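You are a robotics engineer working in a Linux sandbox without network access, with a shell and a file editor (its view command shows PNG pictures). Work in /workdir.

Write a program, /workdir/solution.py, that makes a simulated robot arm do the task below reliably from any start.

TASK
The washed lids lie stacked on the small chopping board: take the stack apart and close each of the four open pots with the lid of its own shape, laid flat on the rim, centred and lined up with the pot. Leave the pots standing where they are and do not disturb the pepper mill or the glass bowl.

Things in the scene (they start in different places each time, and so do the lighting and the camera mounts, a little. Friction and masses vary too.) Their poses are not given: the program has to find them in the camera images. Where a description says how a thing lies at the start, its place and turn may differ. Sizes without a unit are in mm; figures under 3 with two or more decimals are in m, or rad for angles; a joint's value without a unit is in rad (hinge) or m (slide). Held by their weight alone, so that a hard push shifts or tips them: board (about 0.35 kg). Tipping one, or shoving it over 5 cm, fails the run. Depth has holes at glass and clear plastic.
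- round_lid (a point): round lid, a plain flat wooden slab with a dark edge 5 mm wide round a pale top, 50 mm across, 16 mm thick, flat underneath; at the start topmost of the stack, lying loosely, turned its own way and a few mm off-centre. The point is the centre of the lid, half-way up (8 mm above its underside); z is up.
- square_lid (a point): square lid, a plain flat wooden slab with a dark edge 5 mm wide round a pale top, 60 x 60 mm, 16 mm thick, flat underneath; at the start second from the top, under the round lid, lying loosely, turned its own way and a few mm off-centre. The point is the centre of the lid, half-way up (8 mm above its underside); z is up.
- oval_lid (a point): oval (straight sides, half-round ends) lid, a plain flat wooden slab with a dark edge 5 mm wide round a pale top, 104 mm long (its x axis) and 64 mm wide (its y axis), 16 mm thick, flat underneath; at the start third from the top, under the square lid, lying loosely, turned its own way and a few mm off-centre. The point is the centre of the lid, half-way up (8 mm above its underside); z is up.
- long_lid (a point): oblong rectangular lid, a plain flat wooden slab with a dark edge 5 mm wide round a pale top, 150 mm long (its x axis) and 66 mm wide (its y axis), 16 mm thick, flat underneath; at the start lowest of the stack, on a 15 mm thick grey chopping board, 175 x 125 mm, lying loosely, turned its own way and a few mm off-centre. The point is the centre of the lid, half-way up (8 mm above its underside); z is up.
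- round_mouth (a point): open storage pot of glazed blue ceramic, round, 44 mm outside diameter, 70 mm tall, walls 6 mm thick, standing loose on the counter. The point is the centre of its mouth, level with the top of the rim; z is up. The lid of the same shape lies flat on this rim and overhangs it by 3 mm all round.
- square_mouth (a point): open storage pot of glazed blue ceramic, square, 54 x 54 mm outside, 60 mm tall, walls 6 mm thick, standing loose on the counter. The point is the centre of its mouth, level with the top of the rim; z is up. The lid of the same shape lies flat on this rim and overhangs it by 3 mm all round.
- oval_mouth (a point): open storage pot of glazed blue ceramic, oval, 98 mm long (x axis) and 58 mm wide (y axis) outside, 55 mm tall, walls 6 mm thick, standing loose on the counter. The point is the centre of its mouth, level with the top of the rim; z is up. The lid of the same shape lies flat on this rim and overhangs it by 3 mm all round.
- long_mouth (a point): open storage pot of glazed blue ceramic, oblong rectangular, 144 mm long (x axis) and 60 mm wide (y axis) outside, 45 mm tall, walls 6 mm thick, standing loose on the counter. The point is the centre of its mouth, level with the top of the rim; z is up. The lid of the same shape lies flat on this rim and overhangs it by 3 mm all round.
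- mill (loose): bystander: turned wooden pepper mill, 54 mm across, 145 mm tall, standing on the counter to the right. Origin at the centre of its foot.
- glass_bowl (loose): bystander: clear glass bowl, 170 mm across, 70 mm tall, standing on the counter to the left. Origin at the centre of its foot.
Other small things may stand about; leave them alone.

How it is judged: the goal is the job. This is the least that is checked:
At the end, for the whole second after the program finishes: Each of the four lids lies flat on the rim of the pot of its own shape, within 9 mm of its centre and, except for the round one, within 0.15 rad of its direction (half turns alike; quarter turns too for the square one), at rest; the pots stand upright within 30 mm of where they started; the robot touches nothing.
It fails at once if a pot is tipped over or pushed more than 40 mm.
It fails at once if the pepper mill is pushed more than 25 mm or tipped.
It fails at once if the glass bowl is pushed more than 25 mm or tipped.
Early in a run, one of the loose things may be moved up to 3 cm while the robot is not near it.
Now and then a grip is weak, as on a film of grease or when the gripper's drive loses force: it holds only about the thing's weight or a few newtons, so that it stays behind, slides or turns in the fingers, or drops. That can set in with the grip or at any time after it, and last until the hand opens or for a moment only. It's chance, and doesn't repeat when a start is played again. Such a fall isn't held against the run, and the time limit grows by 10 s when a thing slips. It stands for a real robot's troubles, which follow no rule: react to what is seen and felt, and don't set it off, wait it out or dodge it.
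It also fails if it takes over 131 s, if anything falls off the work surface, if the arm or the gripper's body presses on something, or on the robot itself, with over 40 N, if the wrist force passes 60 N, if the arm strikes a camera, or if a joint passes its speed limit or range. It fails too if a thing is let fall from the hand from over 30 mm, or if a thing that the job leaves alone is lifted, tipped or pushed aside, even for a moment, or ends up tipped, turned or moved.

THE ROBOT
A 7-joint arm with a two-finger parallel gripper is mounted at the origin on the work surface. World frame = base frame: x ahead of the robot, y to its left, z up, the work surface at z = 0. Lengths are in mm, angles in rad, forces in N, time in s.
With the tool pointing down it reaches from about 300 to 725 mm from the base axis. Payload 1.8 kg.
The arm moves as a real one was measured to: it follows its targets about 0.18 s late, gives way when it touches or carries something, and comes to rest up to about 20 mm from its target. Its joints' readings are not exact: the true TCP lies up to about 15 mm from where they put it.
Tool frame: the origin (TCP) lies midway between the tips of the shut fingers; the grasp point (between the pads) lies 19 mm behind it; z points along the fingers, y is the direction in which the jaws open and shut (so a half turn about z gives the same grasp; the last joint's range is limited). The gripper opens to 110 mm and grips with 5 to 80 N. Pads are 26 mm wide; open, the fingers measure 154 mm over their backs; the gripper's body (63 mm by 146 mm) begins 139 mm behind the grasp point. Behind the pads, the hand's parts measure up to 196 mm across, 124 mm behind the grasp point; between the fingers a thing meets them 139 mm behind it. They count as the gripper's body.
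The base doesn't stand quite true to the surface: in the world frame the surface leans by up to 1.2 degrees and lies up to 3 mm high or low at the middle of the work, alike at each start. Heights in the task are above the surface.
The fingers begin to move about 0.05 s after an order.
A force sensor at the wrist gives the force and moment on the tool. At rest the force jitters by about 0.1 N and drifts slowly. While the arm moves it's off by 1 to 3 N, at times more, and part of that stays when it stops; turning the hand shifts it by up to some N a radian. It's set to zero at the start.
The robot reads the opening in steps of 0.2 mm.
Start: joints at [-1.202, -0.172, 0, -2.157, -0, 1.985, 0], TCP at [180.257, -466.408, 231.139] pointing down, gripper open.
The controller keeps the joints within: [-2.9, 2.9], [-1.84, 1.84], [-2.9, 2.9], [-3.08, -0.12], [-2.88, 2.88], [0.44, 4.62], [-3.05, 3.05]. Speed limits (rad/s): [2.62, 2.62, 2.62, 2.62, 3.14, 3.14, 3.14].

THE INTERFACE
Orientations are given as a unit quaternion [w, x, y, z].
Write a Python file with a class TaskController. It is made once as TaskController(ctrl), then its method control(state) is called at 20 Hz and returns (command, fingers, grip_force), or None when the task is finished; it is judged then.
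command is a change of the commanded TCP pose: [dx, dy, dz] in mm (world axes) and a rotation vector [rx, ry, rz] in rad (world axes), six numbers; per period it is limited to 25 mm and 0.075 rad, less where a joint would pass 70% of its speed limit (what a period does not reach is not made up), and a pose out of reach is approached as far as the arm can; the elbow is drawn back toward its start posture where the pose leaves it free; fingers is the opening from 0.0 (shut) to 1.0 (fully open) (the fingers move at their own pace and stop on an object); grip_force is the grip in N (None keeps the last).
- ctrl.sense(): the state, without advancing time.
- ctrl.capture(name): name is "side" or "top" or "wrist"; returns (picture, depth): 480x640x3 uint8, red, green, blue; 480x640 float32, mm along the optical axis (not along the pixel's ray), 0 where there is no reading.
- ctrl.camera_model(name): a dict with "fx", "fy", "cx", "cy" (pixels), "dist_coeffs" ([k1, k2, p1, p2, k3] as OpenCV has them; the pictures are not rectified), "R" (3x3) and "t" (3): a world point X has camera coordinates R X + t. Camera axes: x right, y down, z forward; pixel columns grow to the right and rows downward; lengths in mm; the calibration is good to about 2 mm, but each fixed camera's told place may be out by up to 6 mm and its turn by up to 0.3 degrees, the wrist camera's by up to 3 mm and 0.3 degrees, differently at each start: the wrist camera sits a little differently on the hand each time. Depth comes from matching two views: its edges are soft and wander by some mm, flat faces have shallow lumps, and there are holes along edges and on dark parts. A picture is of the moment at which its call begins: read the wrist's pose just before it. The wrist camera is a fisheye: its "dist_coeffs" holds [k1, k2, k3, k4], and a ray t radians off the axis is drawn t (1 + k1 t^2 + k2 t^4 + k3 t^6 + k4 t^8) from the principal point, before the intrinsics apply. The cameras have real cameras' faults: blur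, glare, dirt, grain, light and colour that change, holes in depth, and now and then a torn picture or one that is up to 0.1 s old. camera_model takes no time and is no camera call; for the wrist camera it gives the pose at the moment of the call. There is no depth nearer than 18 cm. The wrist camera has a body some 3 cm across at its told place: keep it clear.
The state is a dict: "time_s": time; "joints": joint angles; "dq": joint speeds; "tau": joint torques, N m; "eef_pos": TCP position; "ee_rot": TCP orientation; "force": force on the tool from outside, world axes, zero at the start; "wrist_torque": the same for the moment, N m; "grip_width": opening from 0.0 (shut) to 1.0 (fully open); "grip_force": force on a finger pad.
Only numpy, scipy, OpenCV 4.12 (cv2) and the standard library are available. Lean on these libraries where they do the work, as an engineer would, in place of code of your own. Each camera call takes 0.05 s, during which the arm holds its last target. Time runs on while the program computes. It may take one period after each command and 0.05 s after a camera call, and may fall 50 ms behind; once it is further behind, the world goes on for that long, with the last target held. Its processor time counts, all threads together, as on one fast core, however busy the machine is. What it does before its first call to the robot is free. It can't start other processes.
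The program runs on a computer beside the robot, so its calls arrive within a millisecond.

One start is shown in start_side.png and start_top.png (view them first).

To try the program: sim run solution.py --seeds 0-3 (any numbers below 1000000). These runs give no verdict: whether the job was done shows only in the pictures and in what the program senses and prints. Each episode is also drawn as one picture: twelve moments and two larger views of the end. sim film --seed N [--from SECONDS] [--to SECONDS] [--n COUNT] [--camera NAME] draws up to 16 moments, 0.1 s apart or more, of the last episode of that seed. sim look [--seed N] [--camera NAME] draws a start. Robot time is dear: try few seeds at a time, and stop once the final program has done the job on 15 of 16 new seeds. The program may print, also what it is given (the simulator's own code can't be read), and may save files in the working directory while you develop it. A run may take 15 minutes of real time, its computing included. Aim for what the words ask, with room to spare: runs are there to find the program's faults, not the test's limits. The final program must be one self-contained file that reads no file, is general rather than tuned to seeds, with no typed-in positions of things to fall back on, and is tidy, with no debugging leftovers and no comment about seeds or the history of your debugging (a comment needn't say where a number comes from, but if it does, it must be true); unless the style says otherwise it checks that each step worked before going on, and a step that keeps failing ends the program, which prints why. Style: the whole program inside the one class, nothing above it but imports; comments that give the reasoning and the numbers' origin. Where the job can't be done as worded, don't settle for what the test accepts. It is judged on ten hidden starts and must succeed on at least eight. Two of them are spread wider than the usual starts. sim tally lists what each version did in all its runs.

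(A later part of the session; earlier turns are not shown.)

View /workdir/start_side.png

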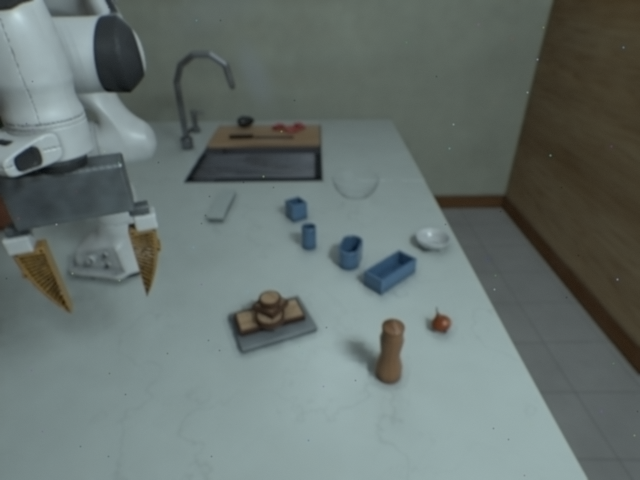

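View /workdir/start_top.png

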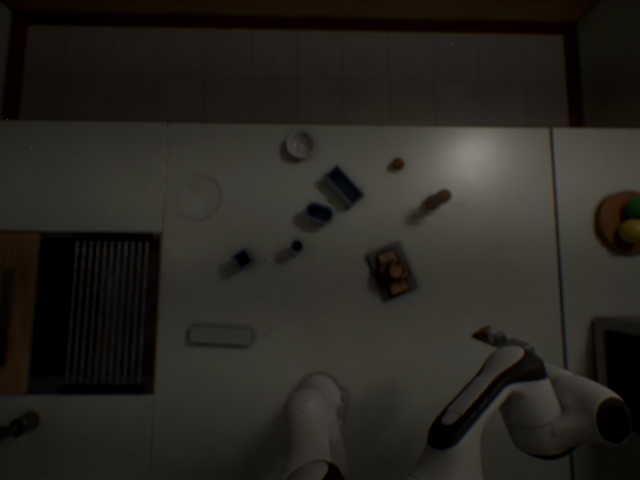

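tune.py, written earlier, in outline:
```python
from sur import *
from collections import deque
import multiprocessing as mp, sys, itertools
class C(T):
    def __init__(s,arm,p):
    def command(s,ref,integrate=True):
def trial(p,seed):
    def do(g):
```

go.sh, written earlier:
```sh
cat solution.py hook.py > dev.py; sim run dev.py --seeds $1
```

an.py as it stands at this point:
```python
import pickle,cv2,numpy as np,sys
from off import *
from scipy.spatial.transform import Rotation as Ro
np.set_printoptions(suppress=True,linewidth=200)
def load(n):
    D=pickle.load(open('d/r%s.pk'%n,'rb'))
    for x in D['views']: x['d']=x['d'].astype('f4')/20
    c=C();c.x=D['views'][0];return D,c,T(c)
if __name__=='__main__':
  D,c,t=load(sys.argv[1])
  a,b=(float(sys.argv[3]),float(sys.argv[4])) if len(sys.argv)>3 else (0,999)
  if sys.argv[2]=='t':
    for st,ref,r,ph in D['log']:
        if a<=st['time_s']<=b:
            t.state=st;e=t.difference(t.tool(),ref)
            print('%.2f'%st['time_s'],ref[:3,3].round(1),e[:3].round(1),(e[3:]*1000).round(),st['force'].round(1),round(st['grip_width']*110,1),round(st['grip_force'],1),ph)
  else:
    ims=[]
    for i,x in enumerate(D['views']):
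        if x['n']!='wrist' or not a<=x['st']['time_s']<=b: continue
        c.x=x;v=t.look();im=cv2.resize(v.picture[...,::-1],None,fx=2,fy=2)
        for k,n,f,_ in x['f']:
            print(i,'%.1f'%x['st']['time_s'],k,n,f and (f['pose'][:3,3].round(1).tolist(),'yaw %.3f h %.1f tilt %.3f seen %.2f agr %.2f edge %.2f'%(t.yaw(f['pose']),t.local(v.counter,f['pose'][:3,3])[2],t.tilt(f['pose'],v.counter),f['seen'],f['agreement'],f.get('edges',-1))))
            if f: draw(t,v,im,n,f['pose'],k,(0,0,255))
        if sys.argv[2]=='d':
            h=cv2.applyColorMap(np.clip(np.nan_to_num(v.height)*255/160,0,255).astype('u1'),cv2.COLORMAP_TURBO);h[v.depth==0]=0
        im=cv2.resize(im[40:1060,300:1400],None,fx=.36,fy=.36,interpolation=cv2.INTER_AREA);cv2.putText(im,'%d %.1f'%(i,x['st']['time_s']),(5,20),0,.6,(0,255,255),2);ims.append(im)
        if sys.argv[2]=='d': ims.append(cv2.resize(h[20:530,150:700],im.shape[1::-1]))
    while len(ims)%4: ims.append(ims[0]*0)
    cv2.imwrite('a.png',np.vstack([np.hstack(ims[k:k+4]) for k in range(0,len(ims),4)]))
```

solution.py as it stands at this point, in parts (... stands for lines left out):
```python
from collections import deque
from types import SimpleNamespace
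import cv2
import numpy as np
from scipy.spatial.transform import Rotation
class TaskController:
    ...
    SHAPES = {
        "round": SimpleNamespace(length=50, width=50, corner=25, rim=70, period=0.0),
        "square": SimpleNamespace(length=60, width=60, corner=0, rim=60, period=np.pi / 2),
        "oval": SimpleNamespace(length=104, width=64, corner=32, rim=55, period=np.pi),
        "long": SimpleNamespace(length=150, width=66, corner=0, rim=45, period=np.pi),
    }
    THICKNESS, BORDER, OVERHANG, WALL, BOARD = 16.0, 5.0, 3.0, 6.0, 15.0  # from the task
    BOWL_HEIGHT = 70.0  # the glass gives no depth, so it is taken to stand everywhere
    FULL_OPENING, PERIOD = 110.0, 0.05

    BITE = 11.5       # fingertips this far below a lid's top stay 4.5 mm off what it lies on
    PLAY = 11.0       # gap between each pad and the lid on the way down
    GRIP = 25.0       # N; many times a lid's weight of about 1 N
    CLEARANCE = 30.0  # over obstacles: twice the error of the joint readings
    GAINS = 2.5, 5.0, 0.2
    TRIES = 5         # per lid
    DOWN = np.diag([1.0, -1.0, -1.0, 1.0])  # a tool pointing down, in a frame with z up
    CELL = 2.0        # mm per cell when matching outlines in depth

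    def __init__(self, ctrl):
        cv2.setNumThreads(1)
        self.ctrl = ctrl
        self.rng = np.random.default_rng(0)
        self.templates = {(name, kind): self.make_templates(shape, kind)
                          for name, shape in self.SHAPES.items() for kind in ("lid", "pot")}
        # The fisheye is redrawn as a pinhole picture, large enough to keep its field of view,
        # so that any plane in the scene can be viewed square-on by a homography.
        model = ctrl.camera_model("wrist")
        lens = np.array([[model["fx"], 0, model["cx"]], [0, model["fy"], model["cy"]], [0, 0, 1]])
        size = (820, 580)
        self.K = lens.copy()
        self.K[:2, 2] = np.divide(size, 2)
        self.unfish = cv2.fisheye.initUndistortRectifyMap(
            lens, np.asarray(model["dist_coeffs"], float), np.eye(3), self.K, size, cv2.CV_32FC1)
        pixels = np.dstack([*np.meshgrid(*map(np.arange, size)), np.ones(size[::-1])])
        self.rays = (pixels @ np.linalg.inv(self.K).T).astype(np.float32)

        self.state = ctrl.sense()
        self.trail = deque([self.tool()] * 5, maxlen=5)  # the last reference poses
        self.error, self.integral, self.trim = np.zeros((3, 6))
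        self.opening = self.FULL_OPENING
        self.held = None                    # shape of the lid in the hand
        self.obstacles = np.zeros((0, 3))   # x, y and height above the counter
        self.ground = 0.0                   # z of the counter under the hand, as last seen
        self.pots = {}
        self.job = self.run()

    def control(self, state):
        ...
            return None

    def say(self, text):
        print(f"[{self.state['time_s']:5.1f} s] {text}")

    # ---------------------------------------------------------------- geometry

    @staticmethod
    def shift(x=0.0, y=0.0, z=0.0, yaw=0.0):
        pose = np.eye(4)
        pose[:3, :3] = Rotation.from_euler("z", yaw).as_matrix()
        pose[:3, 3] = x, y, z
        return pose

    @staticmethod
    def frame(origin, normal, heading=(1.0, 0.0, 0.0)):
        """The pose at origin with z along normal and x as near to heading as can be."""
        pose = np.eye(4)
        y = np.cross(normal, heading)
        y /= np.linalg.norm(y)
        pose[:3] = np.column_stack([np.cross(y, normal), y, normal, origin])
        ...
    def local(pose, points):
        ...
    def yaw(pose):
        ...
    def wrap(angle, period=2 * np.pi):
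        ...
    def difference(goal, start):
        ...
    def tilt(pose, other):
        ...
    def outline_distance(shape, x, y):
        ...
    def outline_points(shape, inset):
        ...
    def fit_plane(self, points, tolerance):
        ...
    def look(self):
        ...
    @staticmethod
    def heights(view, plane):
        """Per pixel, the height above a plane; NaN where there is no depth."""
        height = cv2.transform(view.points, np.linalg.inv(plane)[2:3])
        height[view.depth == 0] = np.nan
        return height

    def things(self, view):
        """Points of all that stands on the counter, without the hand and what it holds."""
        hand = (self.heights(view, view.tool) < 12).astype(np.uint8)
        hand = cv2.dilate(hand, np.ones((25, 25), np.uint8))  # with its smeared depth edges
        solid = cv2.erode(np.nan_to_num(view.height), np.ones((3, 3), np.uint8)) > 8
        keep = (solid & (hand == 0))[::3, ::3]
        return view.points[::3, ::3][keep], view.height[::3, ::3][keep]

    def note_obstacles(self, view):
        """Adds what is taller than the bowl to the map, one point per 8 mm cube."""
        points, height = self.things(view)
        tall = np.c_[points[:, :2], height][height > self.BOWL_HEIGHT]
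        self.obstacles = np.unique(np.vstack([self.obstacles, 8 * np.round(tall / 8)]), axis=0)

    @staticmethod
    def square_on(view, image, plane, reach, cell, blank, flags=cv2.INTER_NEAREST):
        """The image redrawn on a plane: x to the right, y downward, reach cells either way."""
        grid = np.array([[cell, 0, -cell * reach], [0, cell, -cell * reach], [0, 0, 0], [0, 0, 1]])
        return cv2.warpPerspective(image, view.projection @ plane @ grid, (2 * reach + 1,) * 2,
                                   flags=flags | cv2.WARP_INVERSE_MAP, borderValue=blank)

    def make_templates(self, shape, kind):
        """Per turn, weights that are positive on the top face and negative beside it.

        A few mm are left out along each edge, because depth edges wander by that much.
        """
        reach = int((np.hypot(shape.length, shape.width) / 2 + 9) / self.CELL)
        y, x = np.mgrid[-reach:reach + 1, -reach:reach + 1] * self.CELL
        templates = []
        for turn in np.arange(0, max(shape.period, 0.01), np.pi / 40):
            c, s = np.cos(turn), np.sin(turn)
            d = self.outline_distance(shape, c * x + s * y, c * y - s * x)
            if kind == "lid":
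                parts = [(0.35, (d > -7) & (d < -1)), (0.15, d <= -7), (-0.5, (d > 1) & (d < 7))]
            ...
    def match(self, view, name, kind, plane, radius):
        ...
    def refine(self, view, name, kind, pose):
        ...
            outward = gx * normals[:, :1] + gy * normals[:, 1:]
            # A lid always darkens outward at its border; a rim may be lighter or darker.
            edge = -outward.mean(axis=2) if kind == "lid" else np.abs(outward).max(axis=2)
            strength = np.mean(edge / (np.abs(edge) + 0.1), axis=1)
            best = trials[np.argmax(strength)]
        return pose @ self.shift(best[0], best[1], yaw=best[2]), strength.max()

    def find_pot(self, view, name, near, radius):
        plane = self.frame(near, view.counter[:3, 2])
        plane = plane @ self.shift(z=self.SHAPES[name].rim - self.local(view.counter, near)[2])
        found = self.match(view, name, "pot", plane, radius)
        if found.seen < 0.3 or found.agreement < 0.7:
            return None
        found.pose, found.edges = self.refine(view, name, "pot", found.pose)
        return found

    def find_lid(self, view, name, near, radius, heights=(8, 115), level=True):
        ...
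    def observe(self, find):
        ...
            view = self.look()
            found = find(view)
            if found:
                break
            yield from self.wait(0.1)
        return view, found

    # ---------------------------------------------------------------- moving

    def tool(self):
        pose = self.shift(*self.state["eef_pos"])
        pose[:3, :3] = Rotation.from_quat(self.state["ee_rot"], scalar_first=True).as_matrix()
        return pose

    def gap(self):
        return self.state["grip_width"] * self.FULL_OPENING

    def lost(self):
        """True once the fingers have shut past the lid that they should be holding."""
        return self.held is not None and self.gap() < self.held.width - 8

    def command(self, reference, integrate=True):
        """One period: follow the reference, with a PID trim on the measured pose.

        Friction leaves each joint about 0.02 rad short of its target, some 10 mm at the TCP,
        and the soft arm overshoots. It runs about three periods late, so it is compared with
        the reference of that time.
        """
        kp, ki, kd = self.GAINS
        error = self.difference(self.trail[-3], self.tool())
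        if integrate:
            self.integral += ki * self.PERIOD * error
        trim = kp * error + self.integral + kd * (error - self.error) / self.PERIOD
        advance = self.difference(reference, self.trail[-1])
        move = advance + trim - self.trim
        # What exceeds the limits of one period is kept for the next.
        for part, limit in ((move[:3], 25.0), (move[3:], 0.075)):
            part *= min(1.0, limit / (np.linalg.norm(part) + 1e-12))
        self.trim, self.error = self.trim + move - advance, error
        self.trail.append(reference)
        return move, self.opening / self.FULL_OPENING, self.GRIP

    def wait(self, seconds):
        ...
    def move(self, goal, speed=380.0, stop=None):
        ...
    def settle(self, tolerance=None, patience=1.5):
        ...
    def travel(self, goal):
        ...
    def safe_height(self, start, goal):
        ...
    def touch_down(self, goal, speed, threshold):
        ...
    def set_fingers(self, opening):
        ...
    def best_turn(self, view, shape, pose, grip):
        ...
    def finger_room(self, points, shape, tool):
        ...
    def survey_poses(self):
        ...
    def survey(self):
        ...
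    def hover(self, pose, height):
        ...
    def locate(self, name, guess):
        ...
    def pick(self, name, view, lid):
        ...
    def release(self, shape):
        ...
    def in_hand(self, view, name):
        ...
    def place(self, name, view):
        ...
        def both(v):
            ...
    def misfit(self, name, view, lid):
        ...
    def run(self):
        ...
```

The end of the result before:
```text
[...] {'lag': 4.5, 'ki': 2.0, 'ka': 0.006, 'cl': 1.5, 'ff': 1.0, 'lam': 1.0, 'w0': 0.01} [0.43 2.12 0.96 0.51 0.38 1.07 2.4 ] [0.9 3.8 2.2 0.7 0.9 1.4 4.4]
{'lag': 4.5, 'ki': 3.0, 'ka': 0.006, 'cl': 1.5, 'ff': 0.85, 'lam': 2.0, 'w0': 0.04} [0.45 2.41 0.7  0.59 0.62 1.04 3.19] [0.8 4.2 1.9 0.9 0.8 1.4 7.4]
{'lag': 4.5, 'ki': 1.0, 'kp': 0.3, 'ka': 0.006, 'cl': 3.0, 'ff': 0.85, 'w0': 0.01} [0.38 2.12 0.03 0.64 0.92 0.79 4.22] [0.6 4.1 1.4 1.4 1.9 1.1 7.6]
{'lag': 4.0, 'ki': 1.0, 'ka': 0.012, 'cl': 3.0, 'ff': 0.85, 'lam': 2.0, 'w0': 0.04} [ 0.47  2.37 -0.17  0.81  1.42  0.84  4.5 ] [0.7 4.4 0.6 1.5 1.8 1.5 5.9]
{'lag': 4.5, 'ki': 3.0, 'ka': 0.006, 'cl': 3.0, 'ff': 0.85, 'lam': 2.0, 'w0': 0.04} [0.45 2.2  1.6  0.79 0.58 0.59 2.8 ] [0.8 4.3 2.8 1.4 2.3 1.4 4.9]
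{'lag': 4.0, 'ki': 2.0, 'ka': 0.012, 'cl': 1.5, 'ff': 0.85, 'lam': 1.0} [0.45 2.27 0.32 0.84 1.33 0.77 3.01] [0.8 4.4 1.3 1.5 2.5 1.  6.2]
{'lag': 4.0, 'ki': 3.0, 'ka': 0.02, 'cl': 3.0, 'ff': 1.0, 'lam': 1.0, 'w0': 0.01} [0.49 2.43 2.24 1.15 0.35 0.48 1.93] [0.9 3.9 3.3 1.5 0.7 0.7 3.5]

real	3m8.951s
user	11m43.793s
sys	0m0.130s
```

```bash
cd /workdir; for s in $(seq 9 38); do sim look --seed $s --camera top >/dev/null; done; ls pics | wc -l; python3 -c "
import cv2,numpy as np
I=[]
for k in range(9,39):
    i=cv2.imread('pics/look_%d.png'%k)[120:330,160:480].astype('f4');i=np.clip(i*150/np.median(i),0,255).astype('u1');cv2.putText(i,str(k),(3,200),0,.6,(0,0,255),2);I.append(i)
cv2.imwrite('a.png',np.vstack([np.hstack(I[k:k+5]) for k in range(0,30,5)]))"
```

View /workdir/a.png

```text
41
```

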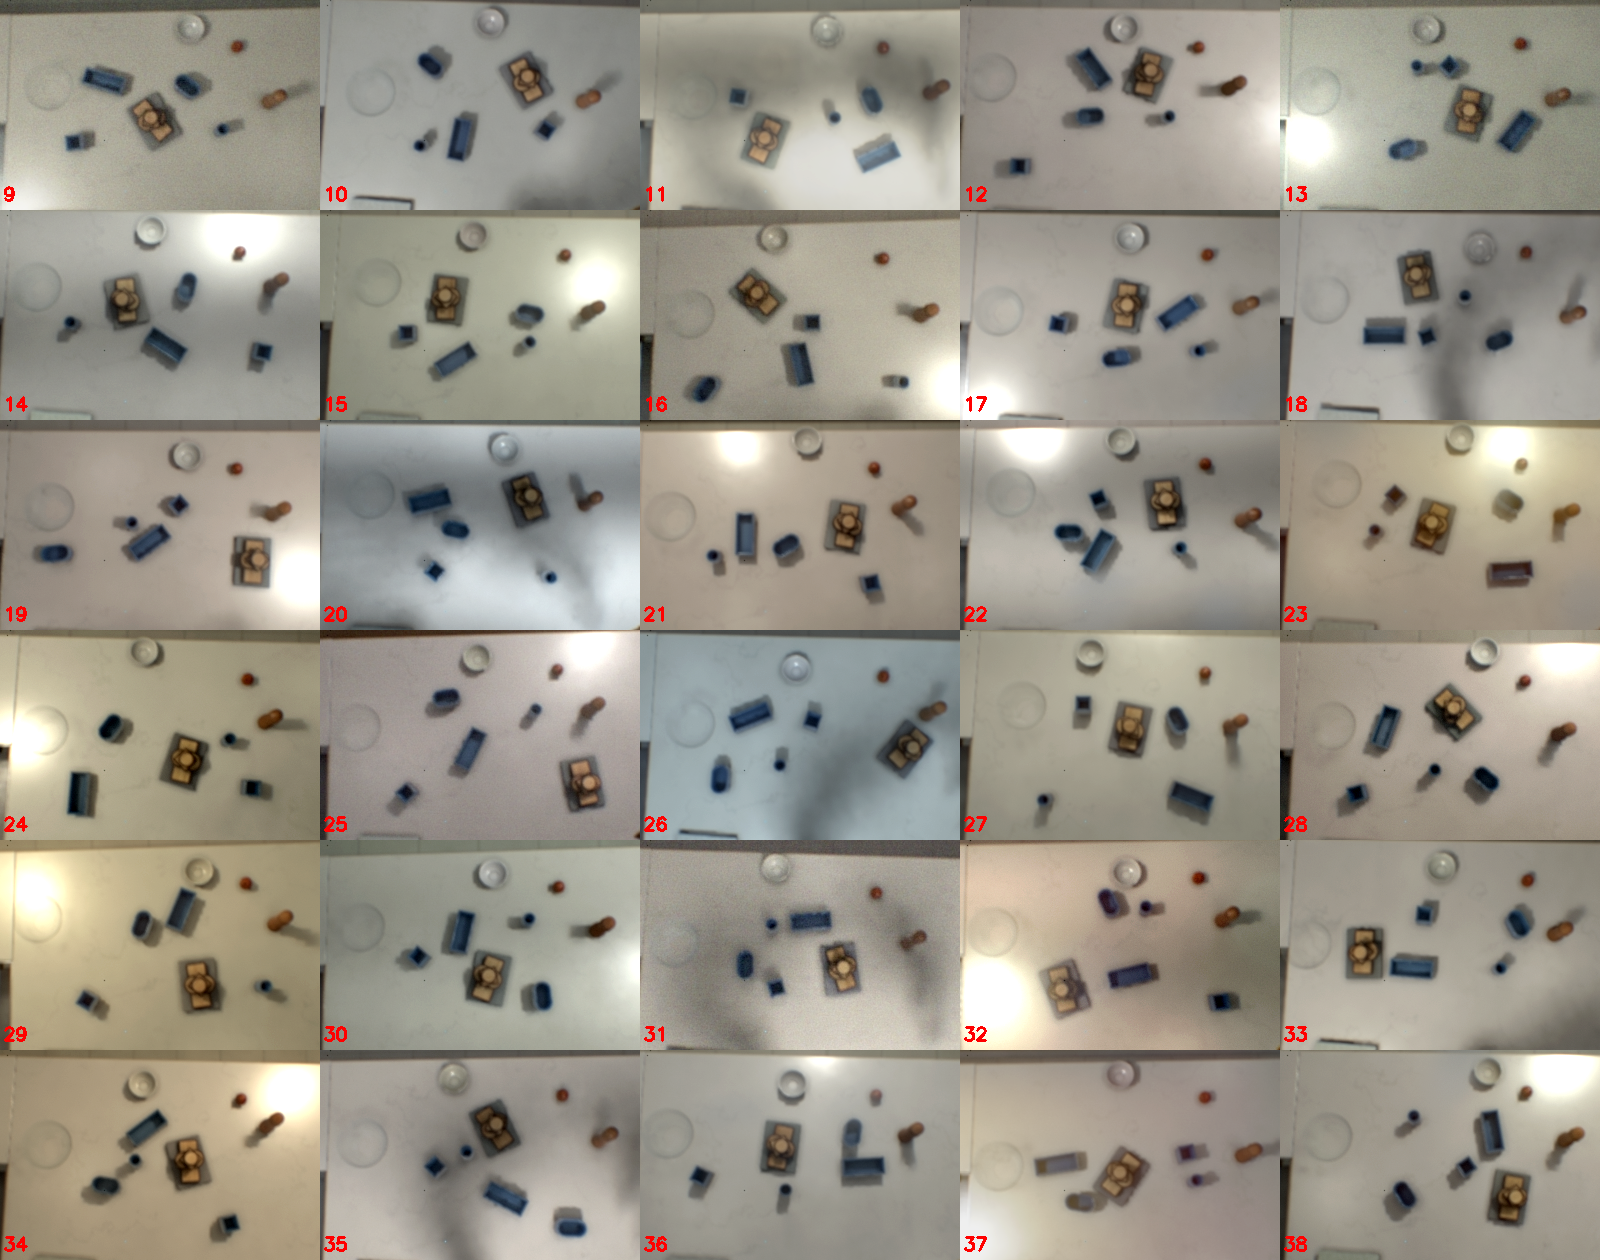

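```bash
cd /workdir; cp solution.py v1.py; python3 - <<'E'
s=open('solution.py').read()
def cut(a,b,new):
    global s
    i=s.index(a);j=s.index(b,i) if b else len(s);s=s[:i]+new+s[j:]
cut("    BITE = 11.5","    def __init__",'''    BITE = 11.5       # fingertips this far below a lid's top stay 4.5 mm off what it lies on
    PLAY = 11.0       # gap between each pad and the lid on the way down
    GRIP = 25.0       # N; many times the weight of a wooden lid, which is 1 N at most
    CLEARANCE = 30.0  # over obstacles: twice the error of the joint readings
    TRIES = 5         # grips per lid
    CELL = 2.0        # mm per cell when matching outlines in depth
    DOWN = np.diag([1.0, -1.0, -1.0, 1.0])  # a tool pointing down, in a frame with z up

    # The arm's links up to the flange (modified Denavit-Hartenberg: a, d, quarter turns of
    # alpha). They are a Franka arm's and reproduce the reported TCP from the reported joints.
    LINKS = ((0, 333, 0), (0, 0, -1), (0, 316, 1), (82.5, 0, 1), (-82.5, 384, -1), (0, 0, 1),
             (88, 107, 1))
    # A model that reproduces logged moves to about 1 mm: springs at the flange (N/m, N m/rad)
    # and in the joints (N m/rad) pull the arm to its target against dry friction (N m).
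    FLANGE_SPRING = np.diag([400.0, 400, 400, 15, 15, 15])
    JOINT_SPRING = np.diag([40.0, 30, 50, 25, 35, 25, 10])
    FRICTION = np.array([0.6, 1.1, 0.6, 1.0, 0.6, 0.55, 0.5])

''')
cut("        self.trail = deque","        self.job =",'''        self.trail = deque([self.tool()] * 10, maxlen=10)  # the last reference poses
        self.integral, self.trim = np.zeros((2, 6))
        self.opening = self.FULL_OPENING
        self.held = None                    # shape of the lid in the hand
        self.gripped_at = None              # the tool's pose when it took that lid
        self.obstacles = np.zeros((0, 3))   # x, y and height above the counter
        self.ground = 0.0                   # z of the counter under the hand, as last seen
        self.pots = {}
''')
cut("    def things(self","    @staticmethod\n    def square_on",'''    def note_obstacles(self, view):
        """Renews the map of what stands on the counter, wherever the view shows it."""
        x, y, z = cv2.split(cv2.transform(view.points, np.linalg.inv(view.tool)[:3]))
        hand = (view.depth > 0) & (np.abs(x) < 90) & (np.abs(y) < 100) & (z < 22)
        # The depth smears out round the hand and the lid in it.
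        shown = (view.depth > 0) & (cv2.dilate(hand.astype(np.uint8), np.ones((25, 25), np.uint8)) == 0)
        # Old points stay only if they are hidden or out of the picture.
        u, v, depth = view.projection @ np.c_[self.obstacle_points(view), np.ones(len(self.obstacles))].T
        u, v = np.clip([u / depth, v / depth], 0, [[x.shape[1] - 1], [x.shape[0] - 1]]).astype(int)
        old = self.obstacles[~shown[v, u] | (view.depth[v, u] < depth - 10)]
        solid = shown & (cv2.medianBlur(np.nan_to_num(view.height), 5) > 10) & (view.height < 250)
        new = np.c_[view.points[::3, ::3, :2][solid[::3, ::3]], view.height[::3, ::3][solid[::3, ::3]]]
        self.obstacles = np.unique(np.vstack([old, 4 * np.round(new / 4)]), axis=0)  # 4 mm cubes

    def obstacle_points(self, view):
        """The map as points in space, standing on the counter as the view has it."""
        points = self.obstacles.copy()
        points[:, 2] += points[:, 2] - self.local(view.counter, points)[:, 2]
        return points

''')
cut("    def find_pot","    # ---------------------------------------------------------------- moving",'''    def find_pot(self, view, name, near, radius, least=0.7):
        """The pot's rim at its known height, if the depth agrees with it by at least so much."""
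        plane = self.frame(near, view.counter[:3, 2])
        plane = plane @ self.shift(z=self.SHAPES[name].rim - self.local(view.counter, near)[2])
        found = self.match(view, name, "pot", plane, radius)
        if found.seen < 0.3 or found.agreement < least:
            return None
        found.pose, found.edges = self.refine(view, name, "pot", found.pose)
        return found

    def find_lid(self, view, name, near, radius, heights=(8, 120), in_hand=False):
        """Tries the lid's outline on every flat face near a point, however that face leans."""
        # Faces end where the depth changes by more than a slope of about 45 degrees makes it.
        step = cv2.morphologyEx(view.depth, cv2.MORPH_GRADIENT, np.ones((5, 5), np.uint8))
        flat = ((step < view.depth * 0.013) & (view.height > heights[0]) & (view.height < heights[1])
                & (np.hypot(view.points[..., 0] - near[0], view.points[..., 1] - near[1]) < radius))
        _, labels, stats, _ = cv2.connectedComponentsWithStats(flat.astype(np.uint8), connectivity=4)
        areas = stats[1:, cv2.CC_STAT_AREA]
        finds = []
        for label in 1 + np.argsort(-areas)[:min(12, np.sum(areas > 250))]:
            plane = self.fit_plane(view.points[labels == label], 1.5)
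            lean = self.tilt(plane, view.counter)
            if lean > 0.8:
                continue
            if lean < 0.04 and not in_hand:  # lying flat: the counter gives the truer normal
                plane = self.frame(plane[:3, 3], view.counter[:3, 2])
            found = self.match(view, name, "lid", plane, self.SHAPES[name].length / 2)
            if found.seen < 0.35 or found.agreement < 0.7:
                continue
            pose, found.edges = self.refine(view, name, "lid", found.pose)
            bordered = found.edges > 0.45
            if bordered:
                found.pose = pose
            # A lid that has fallen on its face may show no border. Its outline alone must then
            # be beyond doubt, lest something else be picked up in its stead.
            if (in_hand or (bordered and found.agreement > 0.82)
                    or (found.seen > 0.75 and found.agreement > 0.88)):
                finds.append(found)
        return max(finds, key=lambda found: found.score + found.edges, default=None)

    def find_held(self, view, name):
        tip = self.local(view.counter, view.tool[:3, 3])[2]
        return self.find_lid(view, name, view.tool[:3, 3], 80, (tip - 12, tip + 50), in_hand=True)

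    def observe(self, find):
        """Returns a view and the pose that find(view) gives, or None for it.

        A picture may be torn or stale, so it looks until two pictures agree.
        """
        poses = []
        for _ in range(4):
            view = self.look()
            found = find(view)
            if found and any(np.linalg.norm((found.pose - p)[:3, 3]) < 1.5 for p in poses):
                return view, found.pose
            poses += [found.pose] if found else []
            yield from self.wait(0.05)
        return view, poses[-1] if len(poses) > 1 else None

    def turned_like(self, pose, other, shape):
        """The same lid or pot, of its equivalent turns the one nearest to another pose."""
        turn = self.yaw(np.linalg.inv(other) @ pose)
        return pose @ self.shift(yaw=self.wrap(turn, shape.period) - turn)

''')
cut("    def command(self",None,'''    def friction_trim(self, velocity):
        """How far the target must lead the TCP for the joints to slide at a wanted velocity."""
        pose, axes, origins = np.eye(4), [], []
        for (a, d, alpha), angle in zip(self.LINKS, self.state["joints"]):
            link = self.shift(x=a)
            link[1:3, 1:3] = [[1 - abs(alpha), -alpha], [alpha, 1 - abs(alpha)]]
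            pose = pose @ link @ self.shift(z=d, yaw=angle)
            axes.append(pose[:3, 2])
            origins.append(pose[:3, 3])
        at_tcp = np.c_[np.cross(axes, self.state["eef_pos"] - np.array(origins)), axes].T
        at_flange = np.c_[np.cross(axes, (origins[-1] - np.array(origins)) / 1000), axes].T
        stiffness = at_flange.T @ self.FLANGE_SPRING @ at_flange + self.JOINT_SPRING
        # Below 0.01 rad/s the push fades out, or a joint at rest would hunt.
        direction = np.clip(np.linalg.pinv(at_tcp) @ velocity / 0.01, -1, 1)
        return at_tcp @ np.linalg.solve(stiffness, self.FRICTION * direction)

    def command(self, reference):
        """One period: follow the reference, trimmed for the arm's friction and sag.

        Untrimmed, friction leaves the TCP about 10 mm short. The arm is too late for strong
        feedback, so friction is fed forward and a slow integral takes up the rest.
        """
        tool = self.tool()
        # The arm is compared with the reference of about 0.2 s ago, which is where it should be.
        error = (self.difference(self.trail[-4], tool) + self.difference(self.trail[-5], tool)) / 2
        advance = self.difference(reference, self.trail[-1])
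        # Large errors under way are lag, which must not wind the integral up.
        limit = np.repeat([1.5, 0.005], 3) * (8 if np.allclose(reference, self.trail[0]) else 1)
        self.integral += 2.0 * self.PERIOD * np.clip(error, -limit, limit)
        trim = self.integral + 0.2 * error + self.friction_trim(advance / self.PERIOD + error)
        move = advance + trim - self.trim
        # What exceeds the limits of one period is kept for the next.
        for part, most in ((move[:3], 25.0), (move[3:], 0.075)):
            part *= min(1.0, most / (np.linalg.norm(part) + 1e-12))
        self.trim += move - advance
        self.trail.append(reference)
        return move, self.opening / self.FULL_OPENING, self.GRIP

    def wait(self, seconds):
        for _ in range(round(seconds / self.PERIOD)):
            yield self.command(self.trail[-1])

    def move(self, goal):
        """A straight move with a cosine speed profile; it ends early if a held lid is lost."""
        start = self.trail[-1]
        way = self.difference(goal, start)
        length, angle = np.linalg.norm(way[:3]), np.linalg.norm(way[3:])
        # The peaks stay within 1.25 rad/s (the limit is 1.5), 0.8 m/s^2 and a speed that leaves
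        # room for the trim (the limit is 500 mm/s). Lids are carried more gently.
        speed = 260.0 if self.held else 380.0
        seconds = max(np.pi / 2 * max(length / speed, angle / 1.25), np.pi * np.sqrt(length / 1600))
        steps = int(np.ceil(seconds / self.PERIOD - 1e-3))
        for step in range(1, steps + 1):
            if self.lost():
                return
            share = (1 - np.cos(np.pi * step / steps)) / 2
            pose = self.shift(*(start[:3, 3] + share * way[:3]))
            pose[:3, :3] = Rotation.from_rotvec(share * way[3:]).as_matrix() @ start[:3, :3]
            yield self.command(pose)

    def settle(self, tolerance=np.inf, patience=1.5):
        """Waits until the hand is still and within tolerance of its goal; returns how far off."""
        recent = deque(maxlen=4)
        for _ in range(round(patience / self.PERIOD)):
            yield self.command(self.trail[-1])
            # A turn is weighed by what it does at 100 mm.
            recent.append(self.difference(self.trail[-1], self.tool()) * [1, 1, 1, 100, 100, 100])
            off = np.abs(recent[-1]).max()
            if len(recent) == 4 and np.ptp(recent, axis=0).max() < 1.0 and off < tolerance:
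                break
        return off

    def safe_height(self, start, goal):
        """The least z for the TCP on a straight way between two poses."""
        # The open fingers and the longest lid both reach about 85 mm from the TCP, and an
        # obstacle may have been moved 30 mm since it was seen.
        offset, way = self.obstacles[:, :2] - start[:2, 3], goal[:2, 3] - start[:2, 3]
        along = np.clip(offset @ way / (way @ way + 1e-9), 0, 1)
        close = np.linalg.norm(offset - along[:, None] * way, axis=1) < 125
        tallest = self.obstacles[close, 2].max(initial=self.BOWL_HEIGHT)
        dip = 85 * np.sin(max(self.tilt(start, self.DOWN), self.tilt(goal, self.DOWN)))
        return self.ground + tallest + dip + self.CLEARANCE

    def travel(self, goal, opening=None, extra=0.0):
        """Up, across and down to the goal, crossing no higher than the obstacles demand.

        The fingers take their new opening only once they are clear of everything.
        """
        height = self.safe_height(self.trail[-1], goal) + extra
        up, over = self.trail[-1].copy(), goal.copy()
        up[2, 3], over[2, 3] = max(up[2, 3], height), max(over[2, 3], height)
        yield from self.move(up)
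        if opening is not None:
            self.opening = opening
        yield from self.move(over)
        yield from self.move(goal)

    def feel_down(self, goal, speed, threshold):
        """Moves the hand slowly to goal, without turning. Returns True if it met something."""
        start = self.trail[-1]
        way = goal[:3, 3] - start[:3, 3]
        steps = int(np.ceil(np.linalg.norm(way) / speed / self.PERIOD))
        rest = self.state["force"]  # the sensor's zero shifts with every move
        for step in range(1, steps + 7):
            if np.linalg.norm(self.state["force"] - rest) > threshold:
                # The reference runs ahead of the arm: take it back, so as not to press on.
                self.trail.extend([self.trail[-5]] * 5)
                return True
            yield self.command(self.shift(*(way * min(1, step / steps))) @ start)
        return False

    def set_fingers(self, opening):
        self.opening = opening
        gaps = deque(maxlen=4)
        for _ in range(round(1.5 / self.PERIOD)):
            yield self.command(self.trail[-1])
            gaps.append(self.gap())
            if len(gaps) == 4 and np.ptp(gaps) < 0.5:
                return

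    def release(self, shape):
        """Opens the fingers a little, so as to stay clear of the neighbours, and backs out."""
        self.held = None
        yield from self.set_fingers(shape.width + self.PLAY)
        yield from self.move(self.trail[-1] @ self.shift(z=-25))

    # ---------------------------------------------------------------- choosing a grip

    def best_turn(self, view, shape, pose, grip):
        """Of the turns that leave a lid's pose the same, the best one for the hand, and its cost.

        grip is the tool's pose relative to the lid. Room for the fingers comes first, then
        the range of the last joint, then a short swing.
        """
        points = self.obstacle_points(view)
        x, y, _ = self.local(pose, points).T
        points = points[(np.hypot(x, y) < 160) & (self.outline_distance(shape, x, y) > 8)]
        now = self.yaw(self.trail[-1])
        options = []
        for turn in np.arange(0, 2 * np.pi - 0.01, shape.period or np.pi / 12):
            lid = pose @ self.shift(yaw=turn)
            tool = lid @ grip
            swing = self.wrap(self.yaw(tool) - now)
            # The last joint is at mid range when the tool's x axis points away from the base.
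            twist = abs(now + swing - np.arctan2(tool[1, 3], tool[0, 3]))
            cramped = max(0.0, 15 - self.finger_room(points, shape, tool))
            options.append((lid, 0.5 * cramped + 20 * max(0, twist - 2) + 0.4 * twist + abs(swing)))
        return min(options, key=lambda option: option[1])

    def finger_room(self, points, shape, tool):
        """The least distance from the points to fingers opened for a shape; negative if inside."""
        x, y, z = self.local(tool, points).T
        # A finger is 26 mm wide and thickens by about 1 in 3 from its tip, up to the 43 mm
        # that the task gives for the parts it is mounted on.
        outer = shape.width / 2 + self.PLAY + np.clip(3 - z / 3, 3, 43)
        distance = np.sort(np.maximum(np.abs(x) - 13, np.abs(y) - outer)[z < -2])
        return distance[3] if len(distance) > 3 else np.inf  # a few stray points do not count

    def choose_grip(self, view, name, lid):
        """The lid's pose, turned to suit the hand, and the tool's pose relative to it.

        The grip is at the middle, where the weight cannot turn the lid, unless the fingers
        lack room there, where the lid lies or at its pot.
        """
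        shape = self.SHAPES[name]
        seat = self.pots[name] @ self.shift(z=self.THICKNESS)
        options = []
        for along in np.linspace(-1, 1, 7) * (shape.length - shape.width) / 2:
            grip = self.shift(x=along, z=-self.BITE) @ self.DOWN
            turned, cost = self.best_turn(view, shape, lid, grip)
            cost += self.best_turn(view, shape, seat, grip)[1] + 0.1 * abs(along)
            options.append((cost, turned, grip))
        return min(options, key=lambda option: option[0])[1:]

    # ---------------------------------------------------------------- the job

    def survey_poses(self):
        """Views from the right to the left that cover the arm's reach in front of the base."""
        # Leaning out by 0.2 rad brings the far edge of the reach into the picture.
        outward = self.frame((400, 0, 350), (np.sin(0.2), 0, -np.cos(0.2)))
        return [self.shift(yaw=bearing) @ outward for bearing in (-0.5, 0.0, 0.5)]

    def survey(self, wanted):
        """Looks over the counter for the named pots or the "stack"; returns their poses."""
        top, top_lid = self.BOARD + len(self.SHAPES) * self.THICKNESS, next(iter(self.SHAPES))
        best = {}
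        poses = self.survey_poses()
        # On the way back the views are shifted, in case the fingers or a glare hid something.
        for sweep in (poses, [self.shift(yaw=0.2) @ p @ self.shift(-50, 0, 50) for p in poses[::-1]]):
            for pose in sweep:
                yield from self.travel(pose, self.FULL_OPENING)
                yield from self.settle()
                view = self.look()
                self.note_obstacles(view)
                centre = pose[:3, 3] + 150 * pose[:3, 0]
                for name in wanted:
                    # Rims look ragged from afar, so the best match counts and the bar is low.
                    found = (self.find_lid(view, top_lid, centre, 400, (top - 9, top + 9))
                             if name == "stack" else self.find_pot(view, name, centre, 260, 0.55))
                    if found and (name not in best or found.score > best[name].score):
                        best[name] = found
            missing = [name for name in wanted if name not in best or best[name].score < 0.45]
            if not missing:
                return {name: found.pose for name, found in best.items()}
        raise RuntimeError(f"could not find: {', '.join(missing)}")

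    def hover(self, point, yaw=None):
        """A pose clear of everything from which the camera looks straight down at a point."""
        if yaw is None:
            bearing = np.arctan2(point[1], point[0])
            yaw = bearing + np.clip(self.yaw(self.trail[-1]) - bearing, -1.5, 1.5)
        pose = self.shift(*point, yaw) @ self.DOWN
        pose[2, 3] = max(point[2] + 60, self.safe_height(pose, pose))
        return pose

    def locate(self, name, pose):
        """Finds a lid from a pose above where it should be, or else anywhere in reach."""
        wide = sorted(self.survey_poses(), key=lambda p: np.linalg.norm((p - pose)[:2, 3]))
        stops = deque([(pose, 220)] + [(p, 600) for p in wide])
        while stops:
            pose, radius = stops.popleft()
            yield from self.travel(pose, self.FULL_OPENING)
            yield from self.settle()
            view, lid = yield from self.observe(lambda v: self.find_lid(v, name, pose[:3, 3], radius))
            self.note_obstacles(view)
            if lid is None:
                continue
            if not 280 < np.hypot(*lid[:2, 3]) < 770:
                raise RuntimeError(f"the {name} lid lies out of reach")
            close = self.hover(lid[:3, 3])
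            if np.linalg.norm((close - pose)[:3, 3]) < 50 or radius < 100:
                return view, lid
            stops.appendleft((close, 90))
        raise RuntimeError(f"the {name} lid is nowhere to be seen lying flat enough to pick up")

    def pick(self, name, view, lid):
        """Grips a lid across its width and lifts it. Returns what went wrong, if anything."""
        shape = self.SHAPES[name]
        lid, grip = self.choose_grip(view, name, lid)
        above = self.shift(z=self.BITE + 14) @ grip
        yield from self.travel(lid @ above, shape.width + 2 * self.PLAY)
        yield from self.settle()
        # Measured again from just above the lid, the way that is left is too short to err in.
        view, found = yield from self.observe(lambda v: self.find_lid(v, name, lid[:3, 3], 90))
        if found is not None:
            lid = self.turned_like(found, lid, shape)
            yield from self.move(lid @ above)
        if (yield from self.settle(2.0)) > 6:
            return "the hand cannot get over it"
        if (yield from self.feel_down(lid @ grip, 30, 4.0)):
            short = -self.local(lid @ grip, self.tool()[:3, 3])[2]
            yield from self.move(self.trail[-1] @ self.shift(z=-2 if short < 4 else -25))
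            if short >= 4:
                return "a finger met something on the way down"
        yield from self.settle(1.2, patience=0.6)
        yield from self.set_fingers(0.0)
        # The pads give by a few mm under the grip.
        gap, force = self.gap(), self.state["grip_force"]
        if not -6 < gap - shape.width < 3 or force < self.GRIP / 2:
            yield from self.release(shape)
            return f"the fingers shut to {gap:.0f} mm with {force:.0f} N"
        self.held, self.gripped_at = shape, self.trail[-1]
        yield from self.move(self.shift(z=25) @ self.trail[-1])
        return "it stayed behind" if self.lost() else None

    def put_back(self, shape):
        """Returns a lid to where it was taken, allowing for its hanging down from the fingers."""
        yield from self.travel(self.shift(z=shape.length / 2 + 10) @ self.gripped_at, extra=shape.length / 2)
        yield from self.settle()
        if not self.lost():
            yield from self.feel_down(self.gripped_at, 40, 8.0)
            yield from self.release(shape)

    def read_grip(self, name):
        """The tool's pose relative to the held lid, or None unless the lid sits well enough."""
        view, lid = yield from self.observe(lambda v: self.find_held(v, name))
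        if lid is None or self.tilt(lid, view.tool @ self.DOWN) > 0.5:
            return None
        return np.linalg.inv(self.turned_like(lid, view.tool @ self.DOWN, self.SHAPES[name])) @ view.tool

    def place(self, name, view):
        """Lays the held lid on its pot. Returns what went wrong, if anything."""
        shape = self.SHAPES[name]
        seat = self.shift(z=self.THICKNESS)
        grip = yield from self.read_grip(name)
        if grip is None:
            yield from self.put_back(shape)
            return "it does not sit right in the fingers"
        # An end of a lid that has turned in the fingers hangs lower than the rest.
        dip = shape.length / 2 * np.sin(self.tilt(grip, self.DOWN))
        goal, _ = self.best_turn(view, shape, self.pots[name] @ seat, grip)
        for _ in range(3):
            # The camera sits ahead of the fingers: stop short, so that it sees past the lid.
            lookout = goal @ self.shift(x=-min(shape.length, 80), z=40) @ grip
            lookout[2, 3] = max(lookout[2, 3], self.safe_height(lookout, goal))
            yield from self.travel(lookout, extra=dip)
            yield from self.settle()
            if self.lost():
                return "it dropped on the way"
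            view, pot = yield from self.observe(lambda v: self.find_pot(v, name, goal[:3, 3], 60))
            self.note_obstacles(view)
            if pot is None:
                yield from self.put_back(shape)
                self.pots.update((yield from self.survey([name])))
                return "its pot was not where it had been seen"
            self.pots[name] = self.turned_like(pot, goal, shape)
            before, (goal, _) = goal, self.best_turn(view, shape, self.pots[name] @ seat, grip)
            # The camera's own error cancels only if the hand keeps its turn from here on, and
            # a pot that is far from where it was expected may be partly out of the picture.
            change = self.difference(goal, before)
            if np.linalg.norm(change[:3]) < 20 and abs(change[5]) < 0.3:
                break

        over = goal @ self.shift(z=12)
        high = over @ grip
        high[2, 3] = self.trail[-1][2, 3]
        yield from self.move(high)
        yield from self.settle()
        grip = None if self.lost() else (yield from self.read_grip(name))  # it may have slid
        if grip is not None:
            yield from self.move(over @ grip)
            off = yield from self.settle(1.2)
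        if self.lost():
            return "it dropped over the pot"
        if grip is None or off > 5:
            yield from self.put_back(shape)
            return "it turned in the fingers" if grip is None else "the hand cannot get over the pot"
        touched = yield from self.feel_down(goal @ self.shift(z=-6) @ grip, 13, 2.5)
        self.say(f"touch {touched} {self.local(goal, (self.tool() @ np.linalg.inv(grip))[:3, 3]).round(1)} grip {grip[:3, 3].round(1)}")
        yield from self.release(shape)
        return None

    def misfit(self, name, view, lid):
        """Whether a lid is off its pot by more than about half of what is allowed, and the figures."""
        shape = self.SHAPES[name]
        on_pot = np.linalg.inv(self.pots[name]) @ lid
        off, turn = np.hypot(*on_pot[:2, 3]), abs(self.wrap(self.yaw(on_pot), shape.period))
        rise = self.local(view.counter, lid[:3, 3])[2] - shape.rim - self.THICKNESS
        lean = self.tilt(lid, view.counter)
        return (off > 5 or turn > 0.08 or abs(rise) > 3 or lean > 0.06,
                f"{off:.1f} mm off centre, turned {turn:.3f}, {rise:+.1f} mm high, leaning {lean:.2f}")

    def close_pot(self, name, pose):
        """Looks from a pose for a lid and moves it until it is seen to lie right on its pot.

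        Returns the places where it ended up otherwise, having dropped or been put back.
        """
        strays, problem = [], None
        for attempt in range(self.TRIES + 1):
            view, lid = yield from self.locate(name, pose)
            wrong, figures = self.misfit(name, view, lid)
            if not wrong:
                self.say(f"{name} lid: on its pot, {figures}")
                return strays
            if attempt:
                self.say(f"{name} lid: {problem or figures}")
                strays += [pose[:2, 3], lid[:2, 3]]
            if attempt == self.TRIES:
                raise RuntimeError(f"the {name} lid is not on its pot after {self.TRIES} tries")
            problem = (yield from self.pick(name, view, lid)) or (yield from self.place(name, view))
            self.held = None
            tool = self.tool()
            pose = self.hover([*tool[:2, 3], self.ground + self.BOWL_HEIGHT], self.yaw(self.trail[-1]))

    def run(self):
        self.pots = yield from self.survey(["stack", *self.SHAPES])
        top = self.pots.pop("stack")[:3, 3]
        closed, doubtful = [], set()
        for level, name in enumerate(self.SHAPES):
            strays = yield from self.close_pot(name, self.hover(top - [0, 0, level * self.THICKNESS]))
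            # A falling lid may have knocked another off its pot.
            doubtful |= {other for other in closed for stray in strays
                         if np.linalg.norm(self.pots[other][:2, 3] - stray) < 130}
            closed.append(name)
        for name in sorted(doubtful):
            pot = self.pots[name]
            yield from self.close_pot(name, self.hover(pot[:3, 3] + [0, 0, self.THICKNESS], self.yaw(pot)))
        self.say("all four pots are closed")
''')
open('solution.py','w').write(s)
E
cat > tune3.py <<'E'
import tune
from tune import *
class C2(T):
    def __init__(s,arm,p): s.state=arm.sense();s.trail=deque([s.tool()]*10,maxlen=10);s.integral,s.trim=np.zeros((2,6));s.opening=110;s.held=None
    def move(s,g,v=0): return super().move(g)
    def touch_down(s,*a): return s.feel_down(*a)
tune.C=C2
print(ev(B))
E
OMP_NUM_THREADS=1 python3 tune3.py && sh go.sh 1
```

```text
({'lag': 3.5, 'ki': 2.8, 'kp': 0, 'ka': 0, 'cl': 99, 'ff': 0, 'lam': 0, 'w0': 0.02, 'mem': 0, 'vs': 380}, array([0.45, 2.68, 4.16, 0.71, 0.51, 1.03, 1.93]), array([0.8, 5. , 5.9, 1. , 1.3, 1.6, 3. ]))
seed 1: stopped at 73.67 s: the program stopped with an error, or used up its computing time (73.67 s, 2.42 s of it while the program computed)
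  peaks (forces smoothed over 0.04 s; joint_speed as a share of its limit): {'wrist_N': 2.98, 'joint_speed': 0.41}
  printed:
    Traceback (most recent call last):
      File "/workdir/dev.py", line 787, in control
        _pk.dump(dict(views=v,log=s.log,msgs=s.msgs),open('/workdir/d/r%s.pk'%nm,'wb')); return None
        ~~~~~~~~^^^^^^^^^^^^^^^^^^^^^^^^^^^^^^^^^^^^^^^^^^^^^^^^^^^^^^^^^^^^^^^^^^^^^^^
    OSError: [Errno 27] File too large
    [ 19.1 s] touch False [ 0.3 -0.2 -3.6] grip [ -0.8  -1.7 -10.5]
    [ 21.1 s] round lid: on its pot, 2.4 mm off centre, turned 0.000, +0.4 mm high, leaning 0.00
    [ 35.4 s] touch True [ 0.4 -1.1  0.8] grip [ -1.3  -1.8 -10.8]
    [ 37.5 s] square lid: on its pot, 3.6 mm off centre, turned 0.000, +0.5 mm high, leaning 0.00
    [ 52.5 s] touch True [ 0.2 -0.4  2.2] grip [ -0.6  -1.8 -10.5]
    [ 54.5 s] oval lid: on its pot, 3.0 mm off centre, turned 0.006, +0.4 mm high, leaning 0.00
    [ 71.1 s] touch True [ 0.1 -0.2  2.2] grip [  0.1  -2.  -10.4]
    [ 73.6 s] long lid: on its pot, 3.2 mm off centre, turned 0.000, +0.3 mm high, leaning 0.00
    [ 73.6 s] all four pots are closed
    log 8238
seed 1 drawn, picture: /workdir/pics/film_4_1.png
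1 run
```

```bash
cd /workdir; rm d/r8238.pk; python3 - <<'E'
s=open('hook.py').read()
s=s.replace("            _pk.dump(dict(views=v,","            for k in range(0,len(v),15): _pk.dump(v[k:k+15],open('/workdir/d/v%s_%02d.pk'%(nm,k//15),'wb'))\n            _pk.dump(dict(")
open('hook.py','w').write(s)
s=open('an.py').read()
s=s.replace("    for x in D['views']: x","    if 'views' not in D: D['views']=sum([pickle.load(open(f,'rb')) for f in sorted(glob.glob('d/v%s_*'%n))],[])\n    for x in D['views']: x")
s=s.replace("        im=cv2.resize(im[40","        if i and x['st']['time_s']-D['views'][i-1]['st']['time_s']<.7 and sys.argv[2]=='v': continue\n        im=cv2.resize(im[40")
open('an.py','w').write(s)
E
cat > tune3.py <<'E'
import tune
from tune import *
src=open('solution.py').read()
def ev2(reps):
    s=src
    for a,b in reps: assert a in s,a;s=s.replace(a,b)
    g={};exec(s,g);T2=g['TaskController']
    class C2(T2):
        def __init__(s,arm,p): s.state=arm.sense();s.trail=deque([s.tool()]*10,maxlen=10);s.integral,s.trim=np.zeros((2,6));s.opening=110;s.held=None
        def move(s,g,v=0): return super().move(g)
        def touch_down(s,*a): return s.feel_down(*a)
    tune.C=C2;return reps,*ev(B)[1:]
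a=("0.2 * error","0.0 * error");b=("self.PERIOD + error)","self.PERIOD + .5*error)");c=("self.FRICTION * direction",".85*self.FRICTION * direction")
d=("trim = self.integral +","trim = self.integral + KA*(advance-self.difference(self.trail[-1],self.trail[-2]))*[1,1,1,.5,.5,.5] +")
k=lambda v:(d[0],d[1].replace('KA',str(v)));e=("length / 1600","length / 1000");f=("self.PERIOD + error)","self.PERIOD)")
for r in mp.Pool(4).imap(ev2,[[],[a],[b],[c],[e],[f],[k(2.4)],[k(4.8)],[k(4.8),b],[k(4.8),c],[k(2.4),f],[k(4.8),c,e]]): print([x[1][:30] for x in r[0]],*r[1:])
E
OMP_NUM_THREADS=1 python3 tune3.py
```

```text
[] [0.45 2.68 4.16 0.71 0.51 1.03 1.93] [0.8 5.  5.9 1.  1.3 1.6 3. ]
['0.0 * error'] [0.46 2.48 3.8  0.72 0.45 1.07 2.01] [1.1 4.3 5.2 1.1 1.3 2.7 3. ]
['self.PERIOD + .5*error)'] [0.44 2.68 3.88 0.81 0.61 1.15 1.94] [0.6 5.  5.7 1.  0.9 2.1 3.8]
['.85*self.FRICTION * direction'] [0.45 2.83 4.21 0.77 0.43 1.06 2.38] [1.1 5.3 5.8 1.1 1.1 1.9 3.7]
['length / 1000'] [0.38 2.26 3.53 0.66 0.43 1.09 1.95] [0.8 4.  4.8 1.  0.9 2.  2.6]
['self.PERIOD)'] [0.4  2.65 3.64 0.92 0.87 1.35 2.18] [0.6 5.  5.5 1.5 2.  3.1 4.8]
['trim = self.integral + 2.4*(ad'] [0.43 2.14 1.46 0.48 0.43 1.11 2.09] [1.  3.3 2.7 0.7 0.8 1.3 3.1]
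['trim = self.integral + 4.8*(ad'] [0.47 1.88 1.36 0.63 0.47 1.28 1.76] [1.  2.5 2.2 1.  1.  1.5 3.4]
['trim = self.integral + 4.8*(ad', 'self.PERIOD + .5*error)'] [0.45 1.72 0.37 0.51 0.4  1.09 2.09] [1.  2.6 1.3 0.6 0.8 1.3 4. ]
['trim = self.integral + 4.8*(ad', '.85*self.FRICTION * direction'] [0.47 2.04 1.39 0.74 0.36 1.4  2.03] [1.  2.6 2.3 1.2 0.7 1.7 3.6]
['trim = self.integral + 2.4*(ad', 'self.PERIOD)'] [0.35 1.99 0.1  0.61 0.77 0.86 2.52] [0.6 4.4 1.7 1.3 2.1 1.6 7.1]
['trim = self.integral + 4.8*(ad', '.85*self.FRICTION * direction', 'length / 1000'] [0.45 1.54 0.42 0.48 0.29 1.19 2.2 ] [1.  2.6 2.  1.  0.7 1.3 3.9]
```

```bash
cd /workdir; python3 - <<'E'
s=open('solution.py').read()
s=s.replace('''        trim = self.integral + 0.2 * error + self.friction_trim(advance / self.PERIOD + error)
''','''        # Leading by 0.01 s^2 times the acceleration offsets the inertia that makes it overshoot.
        acceleration = (advance - self.difference(self.trail[-1], self.trail[-2])) / self.PERIOD ** 2
        trim = (self.integral + 0.2 * error + np.repeat([0.01, 0.005], 3) * acceleration
                + self.friction_trim(advance / self.PERIOD + 0.5 * error))
''')
s=s.replace("                self.trail.extend([self.trail[-5]] * 5)\n","                yield self.command(self.trail[-4])\n")
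open('solution.py','w').write(s)
E
time sh go.sh 1,4
```

```text
seed 1: ran (73.58 s, 2.77 s of it while the program computed)
  peaks (forces smoothed over 0.04 s; joint_speed as a share of its limit): {'wrist_N': 3.45, 'joint_speed': 0.4}
  printed:
    [ 19.5 s] touch True [ 0.4 -0.7  1. ] grip [ -1.1  -1.7 -10.4]
    [ 21.6 s] round lid: on its pot, 2.4 mm off centre, turned 0.000, +0.5 mm high, leaning 0.00
    [ 34.8 s] touch True [ 0.3 -0.6  0.8] grip [ -1.1  -1.8 -10.9]
    [ 36.9 s] square lid: on its pot, 2.8 mm off centre, turned 0.013, +0.4 mm high, leaning 0.00
    [ 52.1 s] touch True [-0.1 -0.7  2.1] grip [ -1.5  -1.9 -10.7]
    [ 54.0 s] oval lid: on its pot, 3.3 mm off centre, turned 0.001, +0.4 mm high, leaning 0.00
    [ 69.6 s] touch True [ 1.1 -0.1  2.2] grip [ -0.9  -1.9 -10.6]
    [ 72.0 s] long lid: on its pot, 2.4 mm off centre, turned 0.005, +0.3 mm high, leaning 0.00
    [ 72.0 s] all four pots are closed
    log 2342
seed 4: ran (76.67 s, 2.22 s of it while the program computed)
  peaks (forces smoothed over 0.04 s; joint_speed as a share of its limit): {'wrist_N': 3.38, 'joint_speed': 0.38}
  printed:
    [ 19.3 s] touch True [ 0.3 -0.1  0.3] grip [ -1.    0.3 -10.6]
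    [ 21.3 s] round lid: on its pot, 1.9 mm off centre, turned 0.000, +0.3 mm high, leaning 0.00
    [ 36.6 s] touch False [ 0.8  0.5 -2.3] grip [ -1.1   0.6 -10.6]
    [ 38.9 s] square lid: on its pot, 2.9 mm off centre, turned 0.009, +0.2 mm high, leaning 0.00
    [ 54.9 s] touch True [ 0.2 -0.5  1.7] grip [ -1.4   0.1 -10.8]
    [ 57.0 s] oval lid: on its pot, 4.7 mm off centre, turned 0.007, +0.2 mm high, leaning 0.00
    [ 72.6 s] touch True [ 0.6 -0.8 -0.1] grip [  0.3   0.3 -10.1]
    [ 75.1 s] long lid: on its pot, 3.6 mm off centre, turned 0.005, +0.2 mm high, leaning 0.00
    [ 75.1 s] all four pots are closed
    log 1266
seed 1 drawn, picture: /workdir/pics/film_6_1.png
seed 4 drawn, picture: /workdir/pics/film_6_4.png
2 run

real	1m32.298s
user	0m0.025s
sys	0m0.005s
```

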